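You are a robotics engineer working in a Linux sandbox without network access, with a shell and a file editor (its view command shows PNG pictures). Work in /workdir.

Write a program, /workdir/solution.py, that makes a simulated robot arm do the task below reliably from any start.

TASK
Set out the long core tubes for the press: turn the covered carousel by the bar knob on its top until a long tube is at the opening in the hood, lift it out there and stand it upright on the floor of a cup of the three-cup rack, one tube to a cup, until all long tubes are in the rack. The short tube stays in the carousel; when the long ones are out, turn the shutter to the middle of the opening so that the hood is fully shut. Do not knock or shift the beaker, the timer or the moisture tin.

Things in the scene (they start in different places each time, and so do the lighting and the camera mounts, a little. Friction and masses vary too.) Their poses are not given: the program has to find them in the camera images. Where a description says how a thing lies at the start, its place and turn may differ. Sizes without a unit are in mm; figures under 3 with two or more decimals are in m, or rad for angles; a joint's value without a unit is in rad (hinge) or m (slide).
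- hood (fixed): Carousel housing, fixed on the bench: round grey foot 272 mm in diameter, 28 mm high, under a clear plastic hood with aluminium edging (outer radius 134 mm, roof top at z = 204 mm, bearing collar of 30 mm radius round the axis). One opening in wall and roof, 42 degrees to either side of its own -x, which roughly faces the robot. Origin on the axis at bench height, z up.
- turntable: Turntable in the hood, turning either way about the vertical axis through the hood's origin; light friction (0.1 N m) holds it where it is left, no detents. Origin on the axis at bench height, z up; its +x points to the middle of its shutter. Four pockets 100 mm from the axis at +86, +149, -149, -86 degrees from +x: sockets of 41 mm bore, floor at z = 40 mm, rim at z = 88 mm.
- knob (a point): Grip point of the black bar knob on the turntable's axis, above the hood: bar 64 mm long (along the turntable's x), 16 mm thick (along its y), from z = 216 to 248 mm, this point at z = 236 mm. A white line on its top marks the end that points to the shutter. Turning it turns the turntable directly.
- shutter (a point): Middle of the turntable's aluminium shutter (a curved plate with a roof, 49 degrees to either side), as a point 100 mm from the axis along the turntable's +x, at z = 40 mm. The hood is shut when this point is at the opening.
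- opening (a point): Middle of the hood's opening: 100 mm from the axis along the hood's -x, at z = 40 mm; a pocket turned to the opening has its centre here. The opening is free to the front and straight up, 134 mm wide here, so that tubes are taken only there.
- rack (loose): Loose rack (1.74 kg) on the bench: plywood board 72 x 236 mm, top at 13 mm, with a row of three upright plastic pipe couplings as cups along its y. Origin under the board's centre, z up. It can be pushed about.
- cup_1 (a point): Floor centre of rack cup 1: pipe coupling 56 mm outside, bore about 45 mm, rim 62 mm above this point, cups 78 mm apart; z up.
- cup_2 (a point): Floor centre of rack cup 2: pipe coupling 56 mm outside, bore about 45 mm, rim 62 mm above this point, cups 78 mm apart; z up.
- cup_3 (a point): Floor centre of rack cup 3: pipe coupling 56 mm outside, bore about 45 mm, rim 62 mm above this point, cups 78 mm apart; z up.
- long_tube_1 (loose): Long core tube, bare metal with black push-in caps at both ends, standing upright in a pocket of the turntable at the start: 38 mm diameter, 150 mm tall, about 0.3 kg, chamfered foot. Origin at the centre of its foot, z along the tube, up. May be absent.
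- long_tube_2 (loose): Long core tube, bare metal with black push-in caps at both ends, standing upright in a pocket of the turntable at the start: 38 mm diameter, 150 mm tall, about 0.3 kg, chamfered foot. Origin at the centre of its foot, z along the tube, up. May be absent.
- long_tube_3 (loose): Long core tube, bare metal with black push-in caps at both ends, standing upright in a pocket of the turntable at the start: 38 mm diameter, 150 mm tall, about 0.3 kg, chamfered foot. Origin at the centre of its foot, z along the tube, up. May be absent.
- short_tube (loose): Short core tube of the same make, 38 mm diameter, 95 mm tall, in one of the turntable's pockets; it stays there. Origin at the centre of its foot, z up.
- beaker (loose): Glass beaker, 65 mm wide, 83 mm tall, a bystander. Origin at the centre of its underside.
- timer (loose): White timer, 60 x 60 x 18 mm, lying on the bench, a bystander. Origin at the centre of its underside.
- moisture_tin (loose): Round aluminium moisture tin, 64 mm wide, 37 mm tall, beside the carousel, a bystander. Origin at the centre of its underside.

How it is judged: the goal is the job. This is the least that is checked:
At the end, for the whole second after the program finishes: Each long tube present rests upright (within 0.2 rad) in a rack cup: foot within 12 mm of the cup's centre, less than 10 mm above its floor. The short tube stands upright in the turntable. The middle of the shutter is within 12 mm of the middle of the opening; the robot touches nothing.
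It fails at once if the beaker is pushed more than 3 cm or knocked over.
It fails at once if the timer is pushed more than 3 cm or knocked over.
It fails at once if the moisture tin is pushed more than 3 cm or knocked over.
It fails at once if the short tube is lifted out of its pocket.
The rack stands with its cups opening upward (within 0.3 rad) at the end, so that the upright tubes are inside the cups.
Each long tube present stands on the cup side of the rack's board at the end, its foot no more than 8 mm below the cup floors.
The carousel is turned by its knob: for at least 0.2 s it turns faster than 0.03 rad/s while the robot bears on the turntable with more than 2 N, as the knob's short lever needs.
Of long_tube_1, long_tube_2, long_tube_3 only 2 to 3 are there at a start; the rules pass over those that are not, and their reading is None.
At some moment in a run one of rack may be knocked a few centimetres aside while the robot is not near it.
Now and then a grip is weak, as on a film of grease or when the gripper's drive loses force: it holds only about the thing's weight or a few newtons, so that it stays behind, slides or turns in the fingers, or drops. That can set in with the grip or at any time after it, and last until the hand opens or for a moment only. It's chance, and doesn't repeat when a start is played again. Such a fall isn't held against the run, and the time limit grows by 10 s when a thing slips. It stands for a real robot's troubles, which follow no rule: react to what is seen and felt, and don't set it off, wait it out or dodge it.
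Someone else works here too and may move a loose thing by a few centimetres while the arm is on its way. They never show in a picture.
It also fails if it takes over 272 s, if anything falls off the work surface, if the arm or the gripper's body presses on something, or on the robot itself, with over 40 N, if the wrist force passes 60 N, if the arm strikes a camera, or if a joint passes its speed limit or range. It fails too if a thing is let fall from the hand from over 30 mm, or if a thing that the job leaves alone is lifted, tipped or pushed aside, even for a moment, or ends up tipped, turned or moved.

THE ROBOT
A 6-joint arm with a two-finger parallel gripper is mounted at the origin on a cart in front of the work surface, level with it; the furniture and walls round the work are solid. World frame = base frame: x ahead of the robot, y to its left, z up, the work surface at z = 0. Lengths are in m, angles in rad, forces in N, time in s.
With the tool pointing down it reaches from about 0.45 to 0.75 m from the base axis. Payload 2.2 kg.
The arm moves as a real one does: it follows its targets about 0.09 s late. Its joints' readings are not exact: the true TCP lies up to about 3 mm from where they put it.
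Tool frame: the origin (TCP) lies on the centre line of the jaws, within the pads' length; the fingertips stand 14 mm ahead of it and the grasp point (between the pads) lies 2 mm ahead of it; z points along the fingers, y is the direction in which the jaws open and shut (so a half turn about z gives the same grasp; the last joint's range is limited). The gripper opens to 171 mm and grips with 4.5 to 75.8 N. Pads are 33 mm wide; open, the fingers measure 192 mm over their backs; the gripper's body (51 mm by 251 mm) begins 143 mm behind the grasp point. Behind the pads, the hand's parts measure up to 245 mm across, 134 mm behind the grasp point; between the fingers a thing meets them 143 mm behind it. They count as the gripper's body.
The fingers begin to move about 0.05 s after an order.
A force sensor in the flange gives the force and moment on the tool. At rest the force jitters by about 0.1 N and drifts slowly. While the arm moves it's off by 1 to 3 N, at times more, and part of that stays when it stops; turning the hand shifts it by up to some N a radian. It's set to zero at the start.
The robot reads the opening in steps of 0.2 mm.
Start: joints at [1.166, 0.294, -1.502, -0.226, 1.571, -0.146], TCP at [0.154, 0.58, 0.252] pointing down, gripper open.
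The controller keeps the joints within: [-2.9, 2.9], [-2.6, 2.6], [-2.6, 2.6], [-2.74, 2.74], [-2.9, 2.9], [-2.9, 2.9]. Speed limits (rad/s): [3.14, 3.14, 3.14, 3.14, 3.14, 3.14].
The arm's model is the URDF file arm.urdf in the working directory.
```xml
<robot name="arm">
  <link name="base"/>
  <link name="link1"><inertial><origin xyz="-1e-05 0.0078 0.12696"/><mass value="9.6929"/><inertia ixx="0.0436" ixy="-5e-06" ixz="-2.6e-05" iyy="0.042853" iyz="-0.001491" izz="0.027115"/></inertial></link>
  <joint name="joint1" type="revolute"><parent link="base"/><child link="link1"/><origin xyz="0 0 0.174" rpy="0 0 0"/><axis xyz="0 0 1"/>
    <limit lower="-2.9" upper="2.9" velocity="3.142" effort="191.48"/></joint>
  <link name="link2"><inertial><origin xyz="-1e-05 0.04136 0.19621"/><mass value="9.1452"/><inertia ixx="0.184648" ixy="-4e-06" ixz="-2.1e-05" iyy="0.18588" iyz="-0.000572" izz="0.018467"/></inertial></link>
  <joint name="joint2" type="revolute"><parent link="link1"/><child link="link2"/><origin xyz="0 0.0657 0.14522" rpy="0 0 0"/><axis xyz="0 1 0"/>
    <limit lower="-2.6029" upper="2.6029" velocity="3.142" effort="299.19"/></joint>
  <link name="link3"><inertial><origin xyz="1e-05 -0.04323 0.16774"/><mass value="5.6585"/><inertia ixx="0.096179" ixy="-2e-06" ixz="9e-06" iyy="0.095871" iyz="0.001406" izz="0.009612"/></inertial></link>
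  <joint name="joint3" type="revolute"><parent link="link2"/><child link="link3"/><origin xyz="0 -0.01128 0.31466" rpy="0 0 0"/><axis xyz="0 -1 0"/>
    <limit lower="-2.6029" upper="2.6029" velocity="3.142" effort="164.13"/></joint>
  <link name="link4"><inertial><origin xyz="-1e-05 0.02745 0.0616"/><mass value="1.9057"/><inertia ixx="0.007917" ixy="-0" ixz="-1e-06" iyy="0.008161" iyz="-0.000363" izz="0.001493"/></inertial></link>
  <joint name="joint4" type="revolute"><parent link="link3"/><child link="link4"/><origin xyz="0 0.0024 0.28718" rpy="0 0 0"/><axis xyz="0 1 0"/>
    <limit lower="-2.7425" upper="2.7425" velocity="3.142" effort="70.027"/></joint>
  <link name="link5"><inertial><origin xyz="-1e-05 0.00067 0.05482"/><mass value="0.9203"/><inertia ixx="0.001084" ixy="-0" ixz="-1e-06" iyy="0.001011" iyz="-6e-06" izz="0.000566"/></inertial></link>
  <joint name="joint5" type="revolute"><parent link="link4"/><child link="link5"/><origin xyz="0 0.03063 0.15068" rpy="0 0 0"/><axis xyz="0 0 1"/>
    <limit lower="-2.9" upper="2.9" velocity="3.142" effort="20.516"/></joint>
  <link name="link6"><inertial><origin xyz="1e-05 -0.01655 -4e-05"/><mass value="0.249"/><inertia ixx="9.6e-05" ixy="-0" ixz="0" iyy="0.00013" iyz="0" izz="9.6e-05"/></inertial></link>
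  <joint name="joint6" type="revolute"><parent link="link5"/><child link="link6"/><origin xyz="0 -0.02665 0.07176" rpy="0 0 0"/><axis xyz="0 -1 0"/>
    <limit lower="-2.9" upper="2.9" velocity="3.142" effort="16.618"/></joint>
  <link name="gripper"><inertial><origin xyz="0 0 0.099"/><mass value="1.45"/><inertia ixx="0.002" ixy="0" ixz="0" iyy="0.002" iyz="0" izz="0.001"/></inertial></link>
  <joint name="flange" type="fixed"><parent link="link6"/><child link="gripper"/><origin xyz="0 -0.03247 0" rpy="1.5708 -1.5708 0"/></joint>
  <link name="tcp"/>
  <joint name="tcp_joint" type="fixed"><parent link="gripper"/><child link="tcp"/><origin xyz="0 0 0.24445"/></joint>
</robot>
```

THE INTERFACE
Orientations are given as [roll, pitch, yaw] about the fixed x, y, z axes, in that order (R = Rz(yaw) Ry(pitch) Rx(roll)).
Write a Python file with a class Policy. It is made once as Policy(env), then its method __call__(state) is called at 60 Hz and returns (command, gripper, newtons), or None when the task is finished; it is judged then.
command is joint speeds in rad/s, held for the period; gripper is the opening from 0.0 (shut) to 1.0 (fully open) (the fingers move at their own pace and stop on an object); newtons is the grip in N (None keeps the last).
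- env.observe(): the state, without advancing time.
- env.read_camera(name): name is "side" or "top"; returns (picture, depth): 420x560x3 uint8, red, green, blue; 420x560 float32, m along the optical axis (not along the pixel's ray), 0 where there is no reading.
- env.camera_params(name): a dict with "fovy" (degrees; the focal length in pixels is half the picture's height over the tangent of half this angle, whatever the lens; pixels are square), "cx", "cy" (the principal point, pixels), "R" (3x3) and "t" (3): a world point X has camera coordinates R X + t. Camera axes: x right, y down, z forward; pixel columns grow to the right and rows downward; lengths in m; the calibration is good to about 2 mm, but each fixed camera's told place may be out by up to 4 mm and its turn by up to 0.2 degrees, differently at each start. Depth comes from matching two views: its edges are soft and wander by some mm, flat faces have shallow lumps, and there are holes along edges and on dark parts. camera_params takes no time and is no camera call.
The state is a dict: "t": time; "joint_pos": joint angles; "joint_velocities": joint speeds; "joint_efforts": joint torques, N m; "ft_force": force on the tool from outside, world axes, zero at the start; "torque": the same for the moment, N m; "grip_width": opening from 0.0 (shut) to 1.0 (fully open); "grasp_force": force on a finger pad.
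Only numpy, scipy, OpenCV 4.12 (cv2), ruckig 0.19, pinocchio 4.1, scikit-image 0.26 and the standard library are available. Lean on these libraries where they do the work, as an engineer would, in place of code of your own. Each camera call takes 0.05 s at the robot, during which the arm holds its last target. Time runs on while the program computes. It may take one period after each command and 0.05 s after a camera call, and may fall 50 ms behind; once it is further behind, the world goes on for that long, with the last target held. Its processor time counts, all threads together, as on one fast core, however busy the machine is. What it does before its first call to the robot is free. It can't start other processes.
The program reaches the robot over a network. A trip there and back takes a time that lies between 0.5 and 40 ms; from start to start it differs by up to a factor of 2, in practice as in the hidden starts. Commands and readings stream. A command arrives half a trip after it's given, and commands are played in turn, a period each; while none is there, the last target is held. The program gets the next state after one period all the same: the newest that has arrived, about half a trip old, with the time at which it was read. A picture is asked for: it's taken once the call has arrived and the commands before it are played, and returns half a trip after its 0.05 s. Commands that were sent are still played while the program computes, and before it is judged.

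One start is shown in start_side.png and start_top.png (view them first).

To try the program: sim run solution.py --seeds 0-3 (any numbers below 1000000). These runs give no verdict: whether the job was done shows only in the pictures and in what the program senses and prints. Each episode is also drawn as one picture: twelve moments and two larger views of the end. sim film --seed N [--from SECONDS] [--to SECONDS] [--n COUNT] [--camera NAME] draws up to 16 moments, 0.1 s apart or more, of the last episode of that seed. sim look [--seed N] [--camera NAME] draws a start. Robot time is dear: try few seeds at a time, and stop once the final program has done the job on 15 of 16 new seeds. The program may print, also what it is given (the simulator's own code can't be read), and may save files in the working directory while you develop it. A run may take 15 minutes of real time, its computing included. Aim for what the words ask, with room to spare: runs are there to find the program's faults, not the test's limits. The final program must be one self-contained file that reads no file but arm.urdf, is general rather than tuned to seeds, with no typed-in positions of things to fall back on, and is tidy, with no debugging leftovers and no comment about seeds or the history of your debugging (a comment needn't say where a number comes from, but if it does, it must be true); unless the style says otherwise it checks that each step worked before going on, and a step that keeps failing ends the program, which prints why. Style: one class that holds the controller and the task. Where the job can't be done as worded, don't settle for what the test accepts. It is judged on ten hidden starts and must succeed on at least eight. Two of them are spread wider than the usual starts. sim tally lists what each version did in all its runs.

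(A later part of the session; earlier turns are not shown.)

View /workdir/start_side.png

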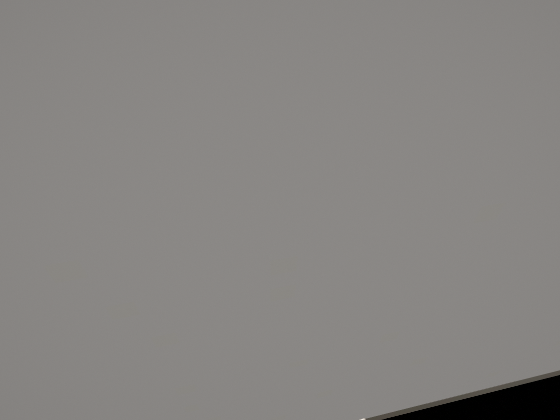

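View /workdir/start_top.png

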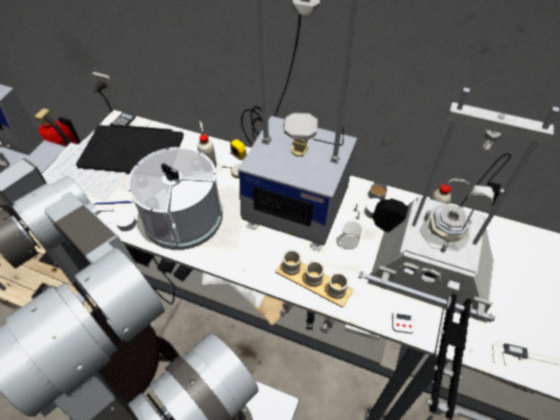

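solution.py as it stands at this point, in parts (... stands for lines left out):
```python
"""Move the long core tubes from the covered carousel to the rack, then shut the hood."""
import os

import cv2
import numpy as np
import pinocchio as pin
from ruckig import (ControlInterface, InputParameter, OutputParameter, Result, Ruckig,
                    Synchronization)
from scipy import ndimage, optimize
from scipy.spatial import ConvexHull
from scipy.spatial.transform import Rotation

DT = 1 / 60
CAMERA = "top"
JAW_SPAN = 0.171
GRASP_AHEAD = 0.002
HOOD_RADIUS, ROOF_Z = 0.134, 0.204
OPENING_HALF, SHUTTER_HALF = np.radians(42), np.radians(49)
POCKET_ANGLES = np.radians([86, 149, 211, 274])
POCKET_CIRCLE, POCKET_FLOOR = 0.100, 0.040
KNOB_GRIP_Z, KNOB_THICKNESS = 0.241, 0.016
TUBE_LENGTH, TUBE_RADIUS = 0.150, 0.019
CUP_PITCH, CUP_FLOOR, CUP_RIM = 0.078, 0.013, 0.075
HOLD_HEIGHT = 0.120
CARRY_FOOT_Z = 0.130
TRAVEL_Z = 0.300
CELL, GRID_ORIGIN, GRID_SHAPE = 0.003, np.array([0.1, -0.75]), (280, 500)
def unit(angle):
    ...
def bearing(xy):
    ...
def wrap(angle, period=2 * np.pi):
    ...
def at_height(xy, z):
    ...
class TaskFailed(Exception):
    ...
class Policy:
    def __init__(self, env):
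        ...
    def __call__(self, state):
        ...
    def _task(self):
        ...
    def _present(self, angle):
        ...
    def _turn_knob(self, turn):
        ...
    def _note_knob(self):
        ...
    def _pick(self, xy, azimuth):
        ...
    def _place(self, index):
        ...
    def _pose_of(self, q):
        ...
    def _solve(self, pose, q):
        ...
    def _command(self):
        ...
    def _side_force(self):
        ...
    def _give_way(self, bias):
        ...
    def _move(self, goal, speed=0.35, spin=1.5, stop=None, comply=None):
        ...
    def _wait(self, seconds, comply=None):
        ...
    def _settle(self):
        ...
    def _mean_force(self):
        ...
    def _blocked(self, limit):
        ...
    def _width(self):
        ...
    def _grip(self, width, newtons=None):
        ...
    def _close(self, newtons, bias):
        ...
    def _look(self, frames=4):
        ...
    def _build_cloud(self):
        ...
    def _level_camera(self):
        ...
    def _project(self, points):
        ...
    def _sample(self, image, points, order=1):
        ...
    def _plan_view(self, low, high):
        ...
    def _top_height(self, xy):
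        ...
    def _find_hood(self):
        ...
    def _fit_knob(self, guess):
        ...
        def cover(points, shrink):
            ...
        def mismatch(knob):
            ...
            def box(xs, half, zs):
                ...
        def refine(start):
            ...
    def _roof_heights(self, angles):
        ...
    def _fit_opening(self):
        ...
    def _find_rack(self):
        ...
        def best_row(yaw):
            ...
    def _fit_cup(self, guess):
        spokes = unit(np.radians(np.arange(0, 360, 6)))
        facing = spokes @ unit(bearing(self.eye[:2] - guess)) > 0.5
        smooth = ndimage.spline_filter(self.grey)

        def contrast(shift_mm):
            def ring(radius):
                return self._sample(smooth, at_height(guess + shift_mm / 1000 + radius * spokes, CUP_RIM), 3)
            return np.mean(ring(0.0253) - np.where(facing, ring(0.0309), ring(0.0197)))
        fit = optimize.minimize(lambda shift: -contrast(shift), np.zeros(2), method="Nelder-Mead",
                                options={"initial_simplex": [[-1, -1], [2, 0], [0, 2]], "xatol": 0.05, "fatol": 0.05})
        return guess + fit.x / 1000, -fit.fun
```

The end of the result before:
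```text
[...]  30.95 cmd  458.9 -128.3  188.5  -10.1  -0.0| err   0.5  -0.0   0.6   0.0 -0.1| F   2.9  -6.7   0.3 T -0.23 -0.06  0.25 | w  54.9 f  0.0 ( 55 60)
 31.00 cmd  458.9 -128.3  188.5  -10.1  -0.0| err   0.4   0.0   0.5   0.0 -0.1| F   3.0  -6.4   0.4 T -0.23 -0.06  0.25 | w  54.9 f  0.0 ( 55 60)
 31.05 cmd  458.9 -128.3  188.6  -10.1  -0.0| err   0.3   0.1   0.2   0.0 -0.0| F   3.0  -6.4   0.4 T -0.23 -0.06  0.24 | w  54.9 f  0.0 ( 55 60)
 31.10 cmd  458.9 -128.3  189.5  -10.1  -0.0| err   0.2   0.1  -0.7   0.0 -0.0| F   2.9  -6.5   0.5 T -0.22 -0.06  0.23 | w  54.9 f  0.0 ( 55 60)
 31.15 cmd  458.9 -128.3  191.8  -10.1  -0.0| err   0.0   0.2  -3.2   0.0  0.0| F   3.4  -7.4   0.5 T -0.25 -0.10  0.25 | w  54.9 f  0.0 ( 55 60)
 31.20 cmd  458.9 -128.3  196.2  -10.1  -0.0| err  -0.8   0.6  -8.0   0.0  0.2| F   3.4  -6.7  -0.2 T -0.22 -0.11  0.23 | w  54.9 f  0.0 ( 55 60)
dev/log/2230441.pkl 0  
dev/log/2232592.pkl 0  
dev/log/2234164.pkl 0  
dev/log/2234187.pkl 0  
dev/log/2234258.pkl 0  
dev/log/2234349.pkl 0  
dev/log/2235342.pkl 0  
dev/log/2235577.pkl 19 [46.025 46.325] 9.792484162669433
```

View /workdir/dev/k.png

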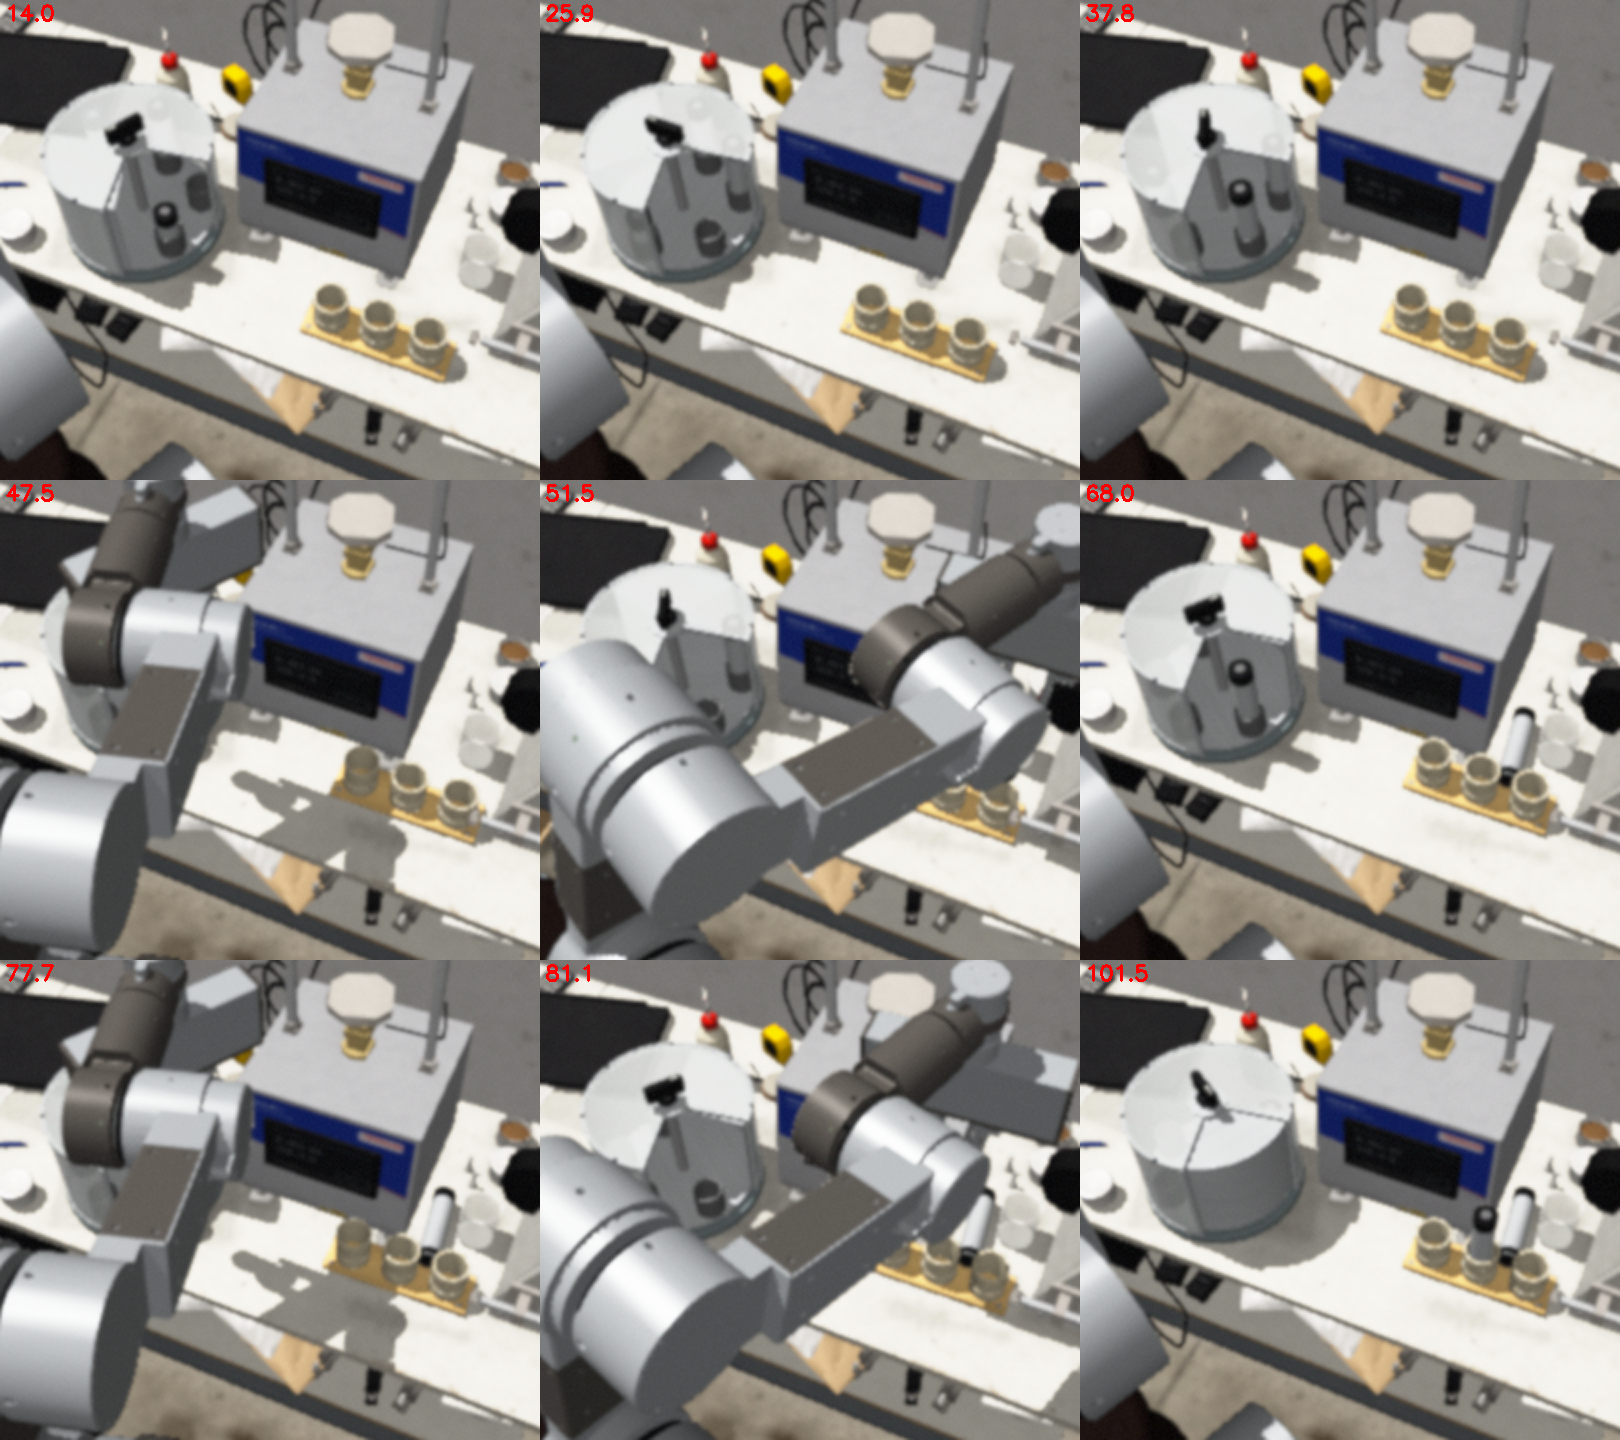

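```bash
cd /workdir; cat > dev/off.py <<'E'
import sys; sys.path.insert(0,'.')
from solution import *
import pickle,glob
np.set_printoptions(precision=1,suppress=True,linewidth=200)
class Env:
    def __init__(s,p): s.p=p
    def observe(s): return dict(joint_pos=[1.166, 0.294, -1.502, -0.226, 1.571, -0.146],t=0)
    def camera_params(s,n): return s.p
def looks(f):
    d=pickle.load(open(f,'rb')); s=Policy(Env(d['params']))
    for l in d['looks']:
        if 'hood' not in l: continue
        s.rgb=l['rgb'].astype(np.float32); s.grey=s.rgb.mean(2); s.depth=l['depth']
        for k in ('cam_rot','eye','hood','table_yaw','open_dir','offset','cups'):
            if k in l: setattr(s,k,l[k]+0)
        s._build_cloud(); yield s,l
E
cat > dev/e1.py <<'E'
from off import *
V=[]
for f in sorted(glob.glob('dev/log/*.pkl'))[1:]:
    print(f); K=[]
    for s,l in looks(f):
        if l['pose'][1]<.5: continue
        K.append(s._fit_knob(s.hood)[0]-s.hood)
        o=s._fit_opening(); al=np.degrees(wrap(o-s.table_yaw))
        if abs(al)<120: continue
        rr=np.linspace(.05,.125,30)[:,None]; A=o+np.radians(np.arange(-10,10,.25)); E=[]
        for k in(-1,1):
            def sc(a):
                e=a+k*OPENING_HALF
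                I=lambda off:s._sample(s.grey,at_height(s.hood+rr*unit(e)-k*off*unit(e+np.pi/2),ROOF_Z)).mean()
                return I(-.001)-I(.005)
            E.append([sc(a) for a in A])
        E=np.array(E)
        print('  depth %.1f rgb'%np.degrees(o),np.degrees(A[E.argmax(1)]),E.max(1),np.degrees(A[E.argmax(1)].mean()).round(1),np.degrees(A[E.sum(0).argmax()]).round(1))
    print('  knob',np.mean(K,0)*1e3,np.std(K,0)*1e3)
E
python dev/e1.py
```

```text
dev/log/2232592.pkl
  depth 232.5 rgb [234.5 233.5] [76.4 66. ] 234.0 234.2
  depth 233.0 rgb [234.5 233. ] [75.9 75.1] 233.8 234.0
  knob [ 0.1 -0.2] [0.1 0.4]
dev/log/2234164.pkl
  depth 247.5 rgb [248.  247.3] [85.7 50. ] 247.6 247.8
  depth 247.0 rgb [248.  246.2] [85.  73.6] 247.1 247.5
  knob [-0.2 -0.6] [0.2 0.4]
dev/log/2234187.pkl
  depth 235.5 rgb [236.5 234. ] [71.1 69. ] 235.2 235.8
  depth 235.5 rgb [236.5 233.8] [72.2 69.5] 235.1 235.5
  knob [-0.4 -0.8] [0.3 0.5]
dev/log/2234258.pkl
  depth 234.5 rgb [235.3 235. ] [81.  75.9] 235.1 235.3
  depth 234.5 rgb [235.3 235.3] [82.3 67.5] 235.3 235.3
  knob [-0.6  0.2] [0.3 0.4]
dev/log/2234349.pkl
  depth 255.5 rgb [256.5 255.5] [81.5 50.6] 256.0 256.2
  depth 255.0 rgb [256.5 255.8] [81.7 46.7] 256.1 256.3
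  knob [-0.3  0. ] [0.7 0.4]
dev/log/2235342.pkl
  depth 243.5 rgb [243.5 241.5] [54.3 54.9] 242.5 242.8
  depth 243.5 rgb [243.8 241.5] [54.4 52.4] 242.6 242.8
  knob [ 0.2 -0.8] [0.2 0.4]
dev/log/2235577.pkl
  depth 239.5 rgb [241. 239.] [80.8 76.5] 240.0 240.3
  depth 240.0 rgb [241. 239.] [78.6 79.6] 240.0 240.2
  knob [-0.1 -0. ] [0.3 0.5]
```

```bash
cd /workdir; cp solution.py dev/v1.py; cat > solution.py <<'E'
"""Move the long core tubes from the covered carousel to the rack, then shut the hood.

Only the top camera is used, as the side camera's view is blocked by the wall. The arm hides
what it works on, so the scene is surveyed from the start position between the steps, and the
contacts are made by feel. A hand pose is [x, y, z, yaw] with the fingers pointing down. Every
method that takes robot time is a generator that yields one command per control period.
"""
import cv2
import numpy as np
import pinocchio as pin
from ruckig import (ControlInterface, InputParameter, OutputParameter, Result, Ruckig,
                    Synchronization)
from scipy import ndimage, optimize
from scipy.spatial import ConvexHull
from scipy.spatial.transform import Rotation

DT = 1 / 60
TRIES = 4

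CAMERA, PICTURE_SHAPE = "top", (420, 560)
CELL, GRID_ORIGIN, GRID_SHAPE = 0.003, np.array([0.2, -0.75]), (240, 500)  # plan view of the bench

JAW_SPAN = 0.171
FLANGE_TO_TCP = 0.2445

HOOD_RADIUS, ROOF_Z = 0.134, 0.204
OPENING_HALF, SHUTTER_HALF = np.radians(42), np.radians(49)
POCKET_ANGLES = np.radians([86, 149, 211, 274])
POCKET_CIRCLE, POCKET_FLOOR = 0.100, 0.040
KNOB_THICKNESS, KNOB_TOP = 0.016, 0.248
TUBE_LENGTH, TUBE_DIAMETER, MOST_LONG_TUBES = 0.150, 0.038, 3
CUP_PITCH, CUP_FLOOR, CUP_RIM = 0.078, 0.013, 0.075

TRAVEL_Z = 0.300        # TCP height of the empty hand
KNOB_GRIP_Z = 0.241
HOLD = 0.128            # TCP above the foot of a held tube
SLIDE = 0.040           # the most a tube can slide down in the fingers and still be held
CARRY_Z = CUP_RIM + SLIDE + 0.005 + HOLD
FEEL_SPEED = 0.020      # slow enough for the stiff arm to stop gently on a contact
KNOB_NEWTONS, TUBE_NEWTONS = 35, 60


def unit(angle):
    return np.stack([np.cos(angle), np.sin(angle)], -1)


def bearing(xy):
    return np.arctan2(xy[1], xy[0])


def wrap(angle, period=2 * np.pi):
    return (angle + period / 2) % period - period / 2


def at_height(xy, z):
    return np.concatenate([xy, np.broadcast_to(z, xy.shape[:-1])[..., None]], -1)


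def distance(points, xy):
    """Horizontal distance of points from xy."""
    return np.linalg.norm(points[..., :2] - xy, axis=-1)


class TaskFailed(Exception):
    """The job cannot go on."""


class TubeLost(Exception):
    """The tube is not between the fingers any more."""


class Policy:
    def __init__(self, env):
        self.env = env
        self.state = env.observe()

        self.model = pin.buildModelFromUrdf("arm.urdf")
        self.data = self.model.createData()
        self.tcp_frame = self.model.getFrameId("tcp")
        self.q = np.array(self.state["joint_pos"], float)   # joint angles for self.pose
        self.sent = self.q.copy()                           # integral of the speeds sent
        self.trim = np.zeros(6)                             # makes up for the joints' sag
        self.pose = self._pose_of(self.q)
        self.home = np.array([*self.pose[:2], TRAVEL_Z, self.pose[3]])
        self.jaw_target, self.newtons = JAW_SPAN, 20
        self.holding = False
        self.slow_force = np.zeros(3)

        params = env.camera_params(CAMERA)
        self.cam_rot = np.array(params["R"])
        self.eye = -self.cam_rot.T @ params["t"]
        self.centre_px = np.array([params["cx"], params["cy"]])
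        self.focal = PICTURE_SHAPE[0] / 2 / np.tan(np.radians(params["fovy"]) / 2)
        self.rays = at_height((np.dstack(np.indices(PICTURE_SHAPE)[::-1]) - self.centre_px) / self.focal, 1.0)
        self.grey = self.depth = self.cloud = None

        self.hood = self.table_yaw = self.open_dir = None
        self.cups = self.elbow_room = None
        self.filled = np.zeros(3, bool)
        self.knob_touches = []
        self.offset = np.zeros(2)       # arm's coordinates less camera's, felt at the knob
        self.cup_offset = np.zeros(2)   # further correction, felt at the cups

        self.task = self._task()

    def __call__(self, state):
        self.state = state
        self.slow_force += 0.05 * (state["ft_force"] - self.slow_force)
        try:
            return next(self.task, None)
        except TaskFailed as reason:
            print(f"Stopped: {reason}.")
            return None

    # ------------------------------------------------------------------ the job

    def _task(self):
        self._look()
        self._level_camera()
        self._locate_carousel()
        yield from self._move(self.home)

        ascending = wrap(self.open_dir - self.table_yaw) > 0
        for pocket in POCKET_ANGLES if ascending else POCKET_ANGLES[::-1]:
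            yield from self._turn_to_opening(pocket, np.radians(6))
            if self._holds_long_tube(pocket):
                yield from self._set_out(pocket)
            if self.filled.sum() == MOST_LONG_TUBES:
                break
        yield from self._turn_to_opening(0.0, np.radians(2))
        if self.filled.sum() < MOST_LONG_TUBES - 1:
            raise TaskFailed("fewer than two long tubes are in the rack")
        print(f"Done: {self.filled.sum()} long tubes are in the rack and the hood is shut.")

    def _survey(self):
        """Take the empty hand out of the camera's way and look at the whole bench."""
        yield from self._move_z(TRAVEL_Z)
        yield from self._move(self.home, speed=0.5)
        yield from self._wait(0.15)
        self._look()
        self._locate_rack()
        seated_top = CUP_FLOOR + TUBE_LENGTH
        self.filled = np.array([abs(self._top_height(cup) - seated_top) < 0.015 for cup in self.cups])
        bare = cv2.morphologyEx(np.uint8(self._plan_view(-0.007, 0.007) > 0), cv2.MORPH_CLOSE, np.ones((3, 3)))
        self.elbow_room = ndimage.distance_transform_edt(bare) * CELL

    # ------------------------------------------------------------------ the carousel

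    def _turn_to_opening(self, angle, tolerance):
        """Bring the turntable's direction `angle` to the middle of the opening."""
        for _ in range(TRIES):
            turn = np.clip(wrap(self.open_dir - angle - self.table_yaw), -2.4, 2.4)
            felt = yield from self._turn_knob(turn)
            yield from self._survey()
            seen = wrap(self._fit_knob(self.hood)[0][2] - self.table_yaw, np.pi)
            if not felt or abs(seen) > np.radians(15):
                print("The knob did not follow the hand.")
                self.table_yaw += seen
                continue
            if self._roof_mismatch(self.table_yaw) > 0.3:
                print("The shutter is not where it was expected.")
                self._locate_carousel()
                continue
            if abs(wrap(self.table_yaw - self.open_dir)) > OPENING_HALF + SHUTTER_HALF + 0.2:
                self.open_dir = self._fit_opening()     # sharpest with the shutter out of the way
            if abs(wrap(self.open_dir - angle - self.table_yaw)) < tolerance:
                return
        raise TaskFailed("the turntable could not be turned into place")

    def _turn_knob(self, turn):
        """Turn the knob; tell whether it lay square in the jaws at the end."""
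        xy = self.hood + self.offset
        yaw = bearing(xy) + wrap(self.table_yaw + turn / 2 - bearing(xy), np.pi) - turn / 2
        if not (yield from self._reach_down([*xy, KNOB_GRIP_Z, yaw], KNOB_TOP + 0.024)):
            return False

        def square():
            return abs(self._jaw_width() - KNOB_THICKNESS) < 0.001

        rest = yield from self._clamp(KNOB_NEWTONS)
        if square():
            self._note_knob_touch()
            yield from self._move([*self.pose[:3], yaw + turn], spin=0.7, rest=rest,
                                  stop=lambda: self._jaw_width() > KNOB_THICKNESS + 0.004)
            yield from self._wait(0.5, rest)
            self.table_yaw += self.pose[3] - yaw
        followed = square()
        if followed:
            self._note_knob_touch()
        yield from self._release()
        return followed

    def _note_knob_touch(self):
        """The axis lies in the mid-plane of the jaws; the planes felt so far give self.offset."""
        pose = self._pose_of(self.state["joint_pos"])
        normal = unit(pose[3] + np.pi / 2)
        self.knob_touches.append([*normal, normal @ (pose[:2] - self.hood)])
        rows = np.vstack([self.knob_touches, 0.05 * np.eye(2, 3)])
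        self.offset = np.linalg.lstsq(rows[:, :2], rows[:, 2], rcond=None)[0]

    def _pocket_xy(self, pocket):
        return self.hood + POCKET_CIRCLE * unit(self.table_yaw + pocket)

    def _holds_long_tube(self, pocket):
        return abs(self._top_height(self._pocket_xy(pocket)) - POCKET_FLOOR - TUBE_LENGTH) < 0.02

    # ------------------------------------------------------------------ the tubes

    def _set_out(self, pocket):
        """Get the tube of `pocket` into a cup, from wherever a slip may leave it."""
        wanted, before = self.filled.sum() + 1, self.depth
        for _ in range(TRIES):
            if self._holds_long_tube(pocket):
                yaw = wrap(self.table_yaw + pocket + np.pi)
                yield from self._transfer(self._pocket_xy(pocket), POCKET_FLOOR, yaw)
            else:
                yield from self._recover(before)
            yield from self._survey()
            if self.filled.sum() >= wanted:
                return
            print("The tube is not in the rack yet.")
        raise TaskFailed("a tube could not be brought to the rack")

    def _recover(self, before):
        """Go on with a tube that has dropped since the depth picture `before`."""
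        new = self.cloud[before - self.depth > 0.012]
        new = new[(new[:, 0] > 0.35) & (new[:, 2] > 0.015) & (new[:, 2] < ROOF_Z)]
        for cup, filled in zip(self.cups, self.filled):
            new = new[(distance(new, cup) > 0.036) | ((new[:, 2] > CUP_RIM + 0.01) & ~filled)]
        standing = self._find_standing_tube(new)
        if standing is None:
            raise TaskFailed("a dropped tube was not found where it can be picked up")
        yield from self._transfer(*standing, 0.0)

    def _transfer(self, xy, floor, yaw):
        """Take the tube that stands at xy on `floor` and stand it in an empty cup."""
        if not (yield from self._reach_down([*(xy + self.offset), floor + HOLD, yaw], floor + TUBE_LENGTH + 0.037)):
            return
        try:
            yield from self._take_hold()
            for _ in range(TRIES):
                if not (yield from self._move_z(CARRY_Z, speed=0.1, stop=self._grip_is_weak)):
                    break
                yield from self._regrip(floor)
            for _ in range(TRIES + 1):
                if (yield from self._try_cup()):
                    break
            else:
                yield from self._carry(self._lookout())
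                yield from self._set_down(0.0)
        except TubeLost:
            print("The tube slipped out of the fingers.")
        yield from self._release()

    def _take_hold(self):
        yield from self._clamp(TUBE_NEWTONS)
        if abs(self._jaw_width() - TUBE_DIAMETER) > 0.004:
            raise TubeLost
        self.holding = True

    def _set_down(self, floor):
        yield from self._move_z(floor + HOLD + SLIDE + 0.01, speed=0.25)
        yield from self._move_z(floor + HOLD - 0.003, speed=FEEL_SPEED, stop=self._contact(8))

    def _regrip(self, floor):
        print("Weak grip: setting the tube down to take it again.")
        yield from self._set_down(floor)
        yield from self._release()
        yield from self._move_z(floor + HOLD, speed=0.05)
        yield from self._take_hold()

    def _lookout(self):
        """A place in front of the opening from where the arm does not hide the rack."""
        swing = np.clip(wrap(bearing(-self.hood) + 0.25 - self.open_dir), -0.35, 0.35)
        return self.hood + self.offset + (HOOD_RADIUS + 0.04) * unit(self.open_dir + swing)

    def _carry(self, xy):
        """Take the held tube to xy, with the hand's long body along the bench."""
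        def must_set_down():
            return self._grip_is_weak() and self._bench_is_clear(self.pose[:2] - self.offset)

        way = np.linspace(self.pose[:2], xy, 20) - self.offset
        over_tube = any(distance(way, cup).min() < 0.06 for cup in self.cups[self.filled])
        z = CARRY_Z + over_tube * (CUP_FLOOR + TUBE_LENGTH - CUP_RIM)
        for stop in [must_set_down] * TRIES + [None]:
            yield from self._move_z(z, speed=0.1)
            if not (yield from self._move([*xy, z, 0.0], speed=0.15, stop=stop)):
                break
            if must_set_down():
                yield from self._regrip(0.0)
        yield from self._move_z(CARRY_Z, speed=0.1)

    def _try_cup(self):
        """Look at the rack afresh and try its farthest empty cup; tell whether the tube is in."""
        yield from self._carry(self._lookout())
        self._look(2)
        previous = self.cups
        self._locate_rack()
        if abs(self.cups - previous).max() > 0.004:
            self.cup_offset = np.zeros(2)
        cup = max(self.cups[~self.filled], key=lambda xy: distance(xy, self.hood))
        yield from self._carry(cup + self.offset + self.cup_offset)

        for _ in range(TRIES):
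            yield from self._settle()
            free = yield from self._mean_wrench()
            touched = yield from self._lower_into_cup(self._side_force(free[3:]))
            foot_z = self.pose[2] - HOLD
            if not touched:
                break
            if foot_z < CUP_FLOOR + SLIDE:
                return True
            yield from self._wait(0.15)
            step = self._step_off_rim((yield from self._mean_wrench()) - free)
            self.cup_offset += step
            yield from self._move_z(self.pose[2] + 0.012, speed=0.05)
            if foot_z > CUP_RIM - 0.0045:   # flat on the rim, not on the tube's chamfer
                break
            yield from self._move(self.pose + [*step, 0, 0], speed=0.05)
        print("The tube did not go into the cup.")
        yield from self._move_z(CARRY_Z, speed=0.1)
        return False

    def _lower_into_cup(self, rest):
        """Lower the tube until it rests on something, a little past the cup's floor at most."""
        contact = self._contact(6)
        for foot_z, speed in (CUP_FLOOR + 0.002, FEEL_SPEED), (CUP_FLOOR - 0.008, FEEL_SPEED / 2):
            if (yield from self._move_z(foot_z + HOLD, speed=speed, stop=contact, rest=rest)):
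                return True
        yield from self._wait(0.15)
        return contact() or self._grip_is_weak()

    @staticmethod
    def _step_off_rim(wrench):
        """A small step away from the point of the tube's foot on which the wrench acts."""
        force, torque = wrench[:3], wrench[3:]
        lever = FLANGE_TO_TCP + HOLD
        towards = np.array([-torque[1], torque[0]]) - lever * force[:2]
        return -0.0025 * unit(bearing(towards))

    # ------------------------------------------------------------------ the gripper

    def _jaw_width(self):
        return self.state["grip_width"] * JAW_SPAN

    def _grip_is_weak(self):
        return self.state["grasp_force"] < 0.5 * self.newtons

    def _reach_down(self, pose, clear_z):
        """Put the open jaws round a thing, feeling the way below clear_z; tell whether it worked."""
        self.jaw_target = 0.060
        yield from self._move([*pose[:2], TRAVEL_Z, pose[3]], speed=0.5)
        yield from self._move_z(clear_z)
        yield from self._settle()
        blocked = yield from self._move(pose, speed=1.25 * FEEL_SPEED, stop=self._contact(8))
        if blocked:
            print("The fingers met something on the way down.")
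        yield from self._wait(0.3)
        return not blocked

    def _clamp(self, newtons):
        """Close softly while the arm gives way, then tighten; return the side force at rest."""
        rest = self._side_force((yield from self._mean_wrench())[3:])
        for attempt in range(TRIES):
            if attempt:
                print("Weak grip: closing again.")
                yield from self._release()
            self.newtons = 10
            while self.jaw_target > max(self._jaw_width() - 0.008, 0):
                self.jaw_target = max(self.jaw_target - 0.06 * DT, 0)
                yield from self._wait(DT, rest)
            self.jaw_target = 0.0
            for _ in range(20):
                width = self._jaw_width()
                yield from self._wait(0.15, rest)
                if width - self._jaw_width() < 0.0003:
                    break
            self.newtons = newtons
            yield from self._wait(0.3, rest)
            if not self._grip_is_weak() or self._jaw_width() < 0.005:
                break
        return rest

    def _release(self):
        self.holding = False
        self.jaw_target = self._jaw_width() + 0.020
        yield from self._wait(0.4)

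    # ------------------------------------------------------------------ the arm

    def _pose_of(self, q):
        pin.framesForwardKinematics(self.model, self.data, np.asarray(q, float))
        frame = self.data.oMf[self.tcp_frame]
        return np.array([*frame.translation, bearing(frame.rotation[:, 0])])

    def _command(self):
        """The command that takes the arm to self.pose within one period."""
        rotation = pin.rpy.rpyToMatrix(np.pi, 0.0, self.pose[3])
        for _ in range(2):
            jacobian = pin.computeFrameJacobian(self.model, self.data, self.q, self.tcp_frame, pin.LOCAL_WORLD_ALIGNED)
            frame = pin.updateFramePlacement(self.model, self.data, self.tcp_frame)
            error = np.r_[self.pose[:3] - frame.translation, pin.log3(rotation @ frame.rotation.T)]
            self.q = self.q + np.linalg.solve(jacobian, error)
        if np.any(abs(self.q) > self.model.upperPositionLimit - 0.03):
            raise TaskFailed("a pose is out of the arm's reach")
        speeds = np.clip((self.q + self.trim - self.sent) / DT, -2.6, 2.6)
        self.sent = self.sent + speeds * DT
        return speeds, self.jaw_target / JAW_SPAN, self.newtons

    def _move(self, goal, speed=0.3, spin=1.3, stop=None, rest=None):
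        """Move in a straight line; tell whether `stop` cut it short. For `rest` see _give_way."""
        planner, now, step = Ruckig(4, DT), InputParameter(4), OutputParameter(4)
        now.current_position, now.target_position = self.pose, np.asarray(goal, float)
        now.max_velocity = [speed] * 3 + [spin]
        now.max_acceleration = [0.8] * 3 + [3.0]
        now.max_jerk = [6.0] * 3 + [25.0]
        now.synchronization = Synchronization.Phase
        stopped, trouble, result = False, None, Result.Working
        while result == Result.Working:
            trouble = trouble or self._trouble()
            if not stopped and (trouble or (stop and stop())):
                stopped = True
                now.control_interface = ControlInterface.Velocity
                now.max_acceleration = [1.5] * 3 + [6.0]
                now.max_jerk = [60.0] * 3 + [200.0]
            result = planner.update(now, step)
            self.pose = self.pose + np.subtract(step.new_position, now.current_position)
            self._give_way(rest)
            step.pass_to_input(now)
            yield self._command()
        if trouble:
            raise trouble
        return stopped

    def _move_z(self, z, **options):
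        return self._move([*self.pose[:2], z, self.pose[3]], **options)

    def _trouble(self):
        if self.holding and self._jaw_width() < TUBE_DIAMETER - 0.005:
            return TubeLost()
        if np.linalg.norm(self.state["ft_force"] - self.slow_force) > 45:
            return TaskFailed("the hand ran into something")
        return None

    def _wait(self, seconds, rest=None):
        for _ in range(round(seconds / DT)):
            self._give_way(rest)
            yield self._command()

    def _settle(self):
        """Let the arm come to rest, then trim away what remains of its joint errors."""
        yield from self._wait(0.3)
        for _ in range(15):
            self.trim += 0.06 * (self.q - self.state["joint_pos"])
            yield self._command()

    @staticmethod
    def _side_force(torque):
        """Horizontal force at the TCP; the torque drifts less than the force when the hand turns."""
        return np.array([-torque[1], torque[0]]) / FLANGE_TO_TCP

    def _give_way(self, rest):
        """Drift with the side force, counted from its value at `rest`; None keeps the arm stiff."""
        if rest is not None:
            force = self._side_force(self.state["torque"]) - rest
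            self.pose[:2] += unit(bearing(force)) * np.clip(np.linalg.norm(force) - 1, 0, 30) * 0.0005 * DT

    def _mean_wrench(self):
        samples = []
        for _ in range(10):
            yield self._command()
            samples.append(np.r_[self.state["ft_force"], self.state["torque"]])
        return np.mean(samples, 0)

    def _contact(self, newtons):
        """A test for a change of the wrist force, from now on, by more than `newtons`."""
        start = np.array(self.state["ft_force"])
        return lambda: np.linalg.norm(self.state["ft_force"] - start) > newtons

    # ------------------------------------------------------------------ the camera

    def _look(self, frames=4):
        pictures, depths = zip(*(self.env.read_camera(CAMERA) for _ in range(frames)))
        self.grey = np.mean(pictures, axis=(0, 3), dtype=np.float32)
        readings = np.count_nonzero(depths, axis=0)
        self.depth = np.where(readings > 0, np.sum(depths, 0) / np.maximum(readings, 1), np.nan)
        self._build_cloud()

    def _build_cloud(self):
        self.cloud = (self.rays * self.depth[..., None]) @ self.cam_rot + self.eye

    def _level_camera(self):
        """Correct the camera's tilt and height so that the bench lies at z = 0."""
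        bench = (abs(self.cloud[..., 2]) < 0.015) & (self.cloud[..., 0] > 0.3) & (distance(self.cloud, 0) < 0.9)
        points = self.cloud[bench][::3]
        terms = at_height(points[:, :2], 1.0)
        slope = optimize.least_squares(lambda c: terms @ c - points[:, 2], np.zeros(3), loss="cauchy", f_scale=0.002).x
        self.cam_rot = self.cam_rot @ Rotation.from_rotvec([slope[1], -slope[0], 0]).as_matrix()
        self._build_cloud()
        self.eye[2] -= np.median(self.cloud[bench][:, 2])
        self._build_cloud()

    def _project(self, points):
        local = (points - self.eye) @ self.cam_rot.T
        return local[..., :2] / local[..., 2:] * self.focal + self.centre_px

    def _sample(self, image, points, order=0):
        px = self._project(points)
        return ndimage.map_coordinates(image, [px[..., 1], px[..., 0]], order=order, mode="nearest", prefilter=False)

    def _plan_view(self, low, high):
        """The number of points between two heights in each cell of the plan view."""
        points = self.cloud[(self.cloud[..., 2] > low) & (self.cloud[..., 2] < high)]
        cells = np.rint((points[:, :2] - GRID_ORIGIN) / CELL).astype(int)
        cells = cells[((cells >= 0) & (cells < GRID_SHAPE)).all(1)]
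        grid = np.zeros(GRID_SHAPE, np.float32)
        np.add.at(grid, tuple(cells.T), 1)
        return grid

    def _top_height(self, xy):
        """The height of what stands at xy, stray points aside."""
        heights = np.sort(self.cloud[distance(self.cloud, xy) < 0.024][:, 2])
        return heights[-25] if len(heights) >= 25 else 0.0

    def _bench_is_clear(self, xy):
        cell = np.rint((xy - GRID_ORIGIN) / CELL).astype(int)
        return self.elbow_room[tuple(cell)] > 0.026 and distance(self.cups, xy).min() > 0.075

    def _locate_carousel(self):
        roof = cv2.dilate(np.minimum(self._plan_view(ROOF_Z - 0.012, ROOF_Z + 0.007), 1), np.ones((2, 2)))
        radius = np.hypot(*np.mgrid[-56:57, -56:57]) * CELL
        disc, margin = radius < HOOD_RADIUS, (radius > 0.140) & (radius < 0.165)
        score = cv2.filter2D(roof, -1, (1.0 * disc - margin) / disc.sum(), borderType=cv2.BORDER_CONSTANT)
        if score.max() < 0.5:
            raise TaskFailed("the carousel was not found")
        knobs = self._fit_knob(GRID_ORIGIN + CELL * np.array(np.unravel_index(score.argmax(), GRID_SHAPE)))
        if self.hood is None:
            self.hood = knobs[0][:2]
            self.open_dir = self._fit_opening()
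        # The white line is only a few pixels long, so a clear sight of the shutter overrules it.
        marked, other = (self._roof_mismatch(knob[2]) for knob in knobs)
        self.table_yaw = knobs[int(other < marked - 0.15)][2]

    def _fit_knob(self, guess):
        """Match a drawing of the knob to the picture: [x, y, yaw] both ways round, the better first."""
        window = np.dstack(np.mgrid[-16:17, -16:17][::-1])
        inside = np.linalg.norm(window, axis=2) < 16.5
        pixels = window + np.rint(self._project(at_height(guess, 0.232))).astype(int)
        patch = self.grey[pixels[..., 1], pixels[..., 0]][inside]
        black, light = np.percentile(patch, [3, 70])
        darkness = np.clip((light - patch) / (light - black), 0, 1)
        ring = 0.017 * unit(np.linspace(0, 2 * np.pi, 16, endpoint=False))

        def cover(corners, shrink_px):
            edges = ConvexHull(self._project(corners)).equations
            return np.clip(0.5 - shrink_px - (pixels @ edges[:, :2].T + edges[:, 2]).max(-1), 0, 1)

        def mismatch(knob):
            xy, along, across = knob[:2], unit(knob[2]), unit(knob[2] + np.pi / 2)

            def box(xs, half, zs):
                return np.array([[*(xy + x * along + y * across), z] for x in xs for y in (-half, half) for z in zs])

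            bar = cover(box((-0.032, 0.032), KNOB_THICKNESS / 2, (0.216, KNOB_TOP)), 0.7)
            hub = cover(np.vstack([at_height(xy + ring, 0.209), at_height(xy + ring, 0.219)]), 0.7)
            line = cover(box((0.011, 0.025), 0.0022, (KNOB_TOP,)), 0)
            return ndimage.gaussian_filter(np.maximum(bar, hub) * (1 - line), 1.1)[inside] - darkness

        def refine(start):
            return optimize.least_squares(mismatch, start, x_scale=[0.001, 0.001, 0.03], loss="cauchy",
                                          f_scale=0.15, xtol=1e-4, max_nfev=20)

        starts = [np.array([*guess, yaw]) for yaw in np.arange(0, np.pi, 0.2)]
        first = refine(min(starts, key=lambda knob: np.sum(mismatch(knob) ** 2)))
        return [fit.x for fit in sorted([first, refine(first.x + [0, 0, np.pi])], key=lambda fit: fit.cost)]

    def _roof_heights(self, angles):
        """The height of what is seen at, or through, the roof: one column for each angle."""
        spokes = np.linspace(0.06, 0.12, 20)[:, None, None] * unit(angles)
        return self._sample(self.cloud[..., 2], at_height(self.hood + spokes, ROOF_Z))

    def _fit_opening(self):
        """The direction of the sector in which the roof is missing; the shutter too lies lower."""
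        step = np.radians(0.5)
        angles = np.arange(0, 2 * np.pi, step)
        heights = self._roof_heights(angles)
        sunk = np.nan_to_num(np.clip((np.nanmedian(heights) - heights) / 0.008, -0.5, 1), nan=1).mean(0)
        window = ndimage.uniform_filter1d(sunk, round(2 * (OPENING_HALF - 0.04) / step), mode="wrap")
        return angles[ndimage.gaussian_filter1d(window, 4, mode="wrap").argmax()]

    def _roof_mismatch(self, table_yaw):
        """The share of the opening that does not look as it should with the turntable at table_yaw."""
        angles = self.open_dir + np.linspace(-0.9, 0.9, 60) * OPENING_HALF
        seen_open = np.mean(~(self._roof_heights(angles) > ROOF_Z - 0.03), axis=0) > 0.25
        return np.mean(seen_open != (abs(wrap(angles - table_yaw)) > SHUTTER_HALF))

    def _locate_rack(self):
        """Find a row of three cup-sized rings in the depth, then fit their rims in the picture."""
        walls = np.minimum(cv2.GaussianBlur(self._plan_view(0.035, 0.085), (0, 0), 1), 0.8)
        bench = np.minimum(cv2.GaussianBlur(self._plan_view(-0.007, 0.005), (0, 0), 1), 0.8)
        radius = np.hypot(*np.mgrid[-14:15, -14:15]) * CELL
        ring, clear = abs(radius - 0.026) < 0.005, (radius < 0.014) | ((radius > 0.036) & (radius < 0.042))
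        cup = cv2.filter2D(walls, -1, ring / ring.sum() - clear / clear.sum()) - cv2.filter2D(bench, -1, ring / ring.sum())

        def best_row(yaw):
            di, dj = CUP_PITCH * unit(yaw) / CELL
            ends = [cv2.warpAffine(cup, np.float32([[1, 0, k * dj], [0, 1, k * di]]), GRID_SHAPE[::-1]) for k in (-1, 1)]
            score = cup + ends[0] + ends[1] + np.minimum(cup, np.minimum(*ends))
            return score.max(), yaw, np.unravel_index(score.argmax(), GRID_SHAPE)

        score, yaw, cell = max(map(best_row, np.radians(np.arange(0, 180, 3))))
        if score < 0.7:
            raise TaskFailed("the rack was not found")
        self.cups = self._fit_rims(GRID_ORIGIN + CELL * np.array(cell), yaw)

    def _fit_rims(self, centre, yaw):
        """A rim is lighter than the wall seen next to it: the outer one in front, else the inner."""
        spokes = unit(np.radians(np.arange(0, 360, 6)))
        in_front = spokes @ unit(bearing(self.eye[:2] - centre)) > 0.5
        rim, wall = 0.0253 * spokes, np.where(in_front, 0.0309, 0.0197)[:, None] * spokes
        grey = ndimage.spline_filter(self.grey)

        def cups(shift_mm):
            row = unit(yaw + shift_mm[2] / 1000 / CUP_PITCH)
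            return centre + shift_mm[:2] / 1000 + CUP_PITCH * np.outer([-1, 0, 1], row)

        def sample(image, shift_mm, ring, order):
            return self._sample(image, at_height(cups(shift_mm)[:, None] + ring, CUP_RIM), order)

        hidden = sample(self.cloud[..., 2], np.zeros(3), rim, 0) > CUP_RIM + 0.02
        usable = ~hidden & (in_front | (hidden.mean(1, keepdims=True) < 0.1))

        def cost(shift_mm):
            contrast = sample(grey, shift_mm, rim, 3) - sample(grey, shift_mm, wall, 3)
            return -np.sum(np.tanh(contrast / 100) * usable)

        simplex = np.vstack([-np.ones(3), 2 * np.eye(3)])
        fit = optimize.minimize(cost, np.zeros(3), method="Nelder-Mead",
                                options={"initial_simplex": simplex, "xatol": 0.05, "fatol": 0.01})
        return cups(fit.x)

    @staticmethod
    def _find_standing_tube(points):
        """The place and the foot height of a tube that stands among the points, or None."""
        high = points[points[:, 2] > TUBE_LENGTH - 0.025]
        if len(high) < 40:
            return None
        high = high[distance(high, np.median(high[:, :2], 0)) < TUBE_DIAMETER]
        if len(high) < 40:
            return None
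        top = np.sort(high[:, 2])[-25]
        xy = np.median(high[high[:, 2] > top - 0.006][:, :2], 0)
        floor = min((0.0, CUP_FLOOR, POCKET_FLOOR), key=lambda z: abs(z + TUBE_LENGTH - top))
        return xy, floor
E
cat > dev/e2.py <<'E'
from off import *
import time
np.set_printoptions(precision=2)
for f in sorted(glob.glob('dev/log/*.pkl'))[1:]:
    print(f)
    for s,l in looks(f):
        if l['pose'][1]<.2: continue
        t=time.time(); s._locate_rack(); t=time.time()-t
        home=l['pose'][1]>.5
        print('  %5.1f'%l['t'],'H' if home else 's',s.cups[0]*1e3,s.cups[2]*1e3,'%.2f'%t,*((np.array([s._top_height(c) for c in s.cups])*1e3,'mis %.2f %.2f'%(s._roof_mismatch(s.table_yaw),s._roof_mismatch(s.table_yaw+np.pi))) if home else ()))
E
python dev/e2.py
```

```text
dev/log/2232592.pkl
   12.9 H [482.31 -83.  ] [487.72  72.91] 0.13 [52.04 56.28 58.16] mis 0.02 0.03
   22.6 s [482.37 -82.97] [487.27  72.95] 0.12
   45.4 H [481.11 -82.99] [487.98  72.86] 0.12 [166.17  55.57  59.01] mis 0.00 0.73
   55.1 s [ 490.85 -114.39] [498.73  41.41] 0.12
   77.4 H [ 490.19 -114.18] [498.76  41.59] 0.11 [164.   162.5   61.26] mis 0.00 0.73
   89.4 H [ 490.23 -114.23] [498.75  41.54] 0.11 [163.89 161.72  60.25] mis 0.00 0.02
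   99.0 s [ 490.29 -114.51] [498.47  41.27] 0.11
  121.3 H [ 490.36 -113.84] [497.98  41.98] 0.12 [164.85 162.09 164.01] mis 0.00 1.00
dev/log/2234164.pkl
   14.1 H [ 474.12 -109.29] [487.37  46.15] 0.12 [61.38 58.97 58.75] mis 0.03 0.05
   23.9 s [ 474.07 -109.29] [487.4   46.14] 0.12
   44.0 H [405.6  -92.48] [419.83  62.87] 0.12 [51.09 58.88 52.13] mis 0.00 0.73
   53.8 s [405.55 -92.44] [420.21  62.87] 0.12
   75.9 H [405.28 -92.53] [419.56  62.82] 0.11 [ 55.56 161.31  53.83] mis 0.00 0.73
   87.8 H [405.29 -92.54] [419.53  62.8 ] 0.12 [ 55.02 161.86  53.69] mis 0.03 0.05
  100.2 H [405.28 -92.55] [419.47  62.81] 0.12 [ 52.48 161.55  56.71] mis 0.00 1.00
dev/log/2234187.pkl
   14.3 H [ 471.91 -197.85] [486.41 -42.52] 0.11 [56.48 58.71 59.73] mis 0.02 0.03
   26.4 H [ 471.91 -197.84] [486.34 -42.51] 0.11 [58.72 56.17 62.01] mis 0.00 0.73
   36.2 s [ 471.92 -197.83] [486.38 -42.5 ] 0.12
   60.1 H [ 471.03 -197.88] [486.48 -42.65] 0.12 [161.93  58.78  60.5 ] mis 0.00 0.73
   69.9 s [ 471.02 -197.85] [486.55 -42.62] 0.11
   93.2 H [ 470.5  -197.99] [486.13 -42.78] 0.12 [162.56 161.42  61.58] mis 0.00 0.02
  105.8 H [ 470.48 -197.96] [486.12 -42.74] 0.13 [162.42 161.8   60.5 ] mis 0.00 1.00
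dev/log/2234258.pkl
   14.0 H [ 504.54 -151.58] [502.64   4.41] 0.12 [60.84 62.44 59.27] mis 0.02 0.03
   25.9 H [ 504.51 -151.62] [502.63   4.37] 0.12 [59.85 64.42 59.07] mis 0.03 0.70
   37.8 H [ 504.54 -151.58] [502.66   4.41] 0.11 [60.9  65.09 59.12] mis 0.05 0.78
   47.5 s [ 551.66 -182.89] [551.56 -26.89] 0.12
   68.0 H [ 560.41 -167.08] [557.04 -11.12] 0.11 [60.24 58.42 59.61] mis 0.03 0.05
   77.7 s [ 560.28 -167.11] [557.75 -11.13] 0.12
  101.5 H [ 560.09 -167.32] [556.86 -11.35] 0.12 [ 61.29 161.91  58.93] mis 0.00 1.00
dev/log/2234349.pkl
   13.9 H [457.23 -58.9 ] [465.79  96.87] 0.11 [58.87 57.46 56.74] mis 0.03 0.05
   23.7 s [457.23 -58.92] [465.74  96.85] 0.12
   46.5 H [437.49 -85.06] [443.64  70.82] 0.13 [163.47  59.6   61.91] mis 0.02 0.72
   56.3 s [437.47 -85.04] [443.64  70.84] 0.11
   78.7 H [436.73 -85.09] [443.28  70.78] 0.13 [164.48 164.28  62.14] mis 0.02 0.75
   88.5 s [436.76 -85.11] [443.26  70.75] 0.12
  110.1 H [437.26 -85.47] [441.98  70.45] 0.11 [163.67 163.94 162.71] mis 0.00 0.02
  122.6 H [437.21 -85.46] [441.89  70.47] 0.13 [163.19 164.69 162.14] mis 0.00 1.00
dev/log/2235342.pkl
   14.0 H [ 449.65 -128.4 ] [477.1   25.17] 0.12 [55.28 56.1  53.5 ] mis 0.02 0.03
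   23.7 s [ 449.72 -128.38] [477.09  25.2 ] 0.11
   43.9 H [ 449.65 -128.37] [477.12  25.19] 0.12 [53.31 55.6  51.83] mis 0.03 0.70
   53.6 s [ 449.71 -128.41] [477.05  25.18] 0.11
   76.0 H [ 449.57 -128.5 ] [476.95  25.08] 0.12 [ 56.28 160.23  49.91] mis 0.02 0.75
   88.0 H [ 449.58 -128.5 ] [476.9   25.09] 0.12 [ 55.86 159.75  53.68] mis 0.03 0.05
  100.5 H [ 449.53 -128.49] [476.89  25.1 ] 0.11 [ 55.85 160.14  53.84] mis 0.00 1.00
dev/log/2235577.pkl
   13.8 H [ 488.11 -112.2 ] [524.99  39.38] 0.13 [60.26 58.28 53.5 ] mis 0.03 0.05
   26.5 H [ 556.91 -128.56] [553.51  27.4 ] 0.10 [56.09 61.13 57.1 ] mis 0.02 0.72
   38.4 H [ 556.94 -128.55] [553.53  27.41] 0.09 [52.83 58.96 57.19] mis 0.02 0.75
   48.2 s [ 557.   -128.54] [553.54  27.42] 0.09
   71.7 H [ 555.67 -128.57] [553.74  27.42] 0.09 [163.24  55.39  56.58] mis 0.02 0.03
   81.5 s [ 555.72 -128.6 ] [553.79  27.39] 0.09
  105.3 H [ 555.15 -128.6 ] [553.53  27.39] 0.09 [162.54 164.06  62.44] mis 0.00 1.00
```

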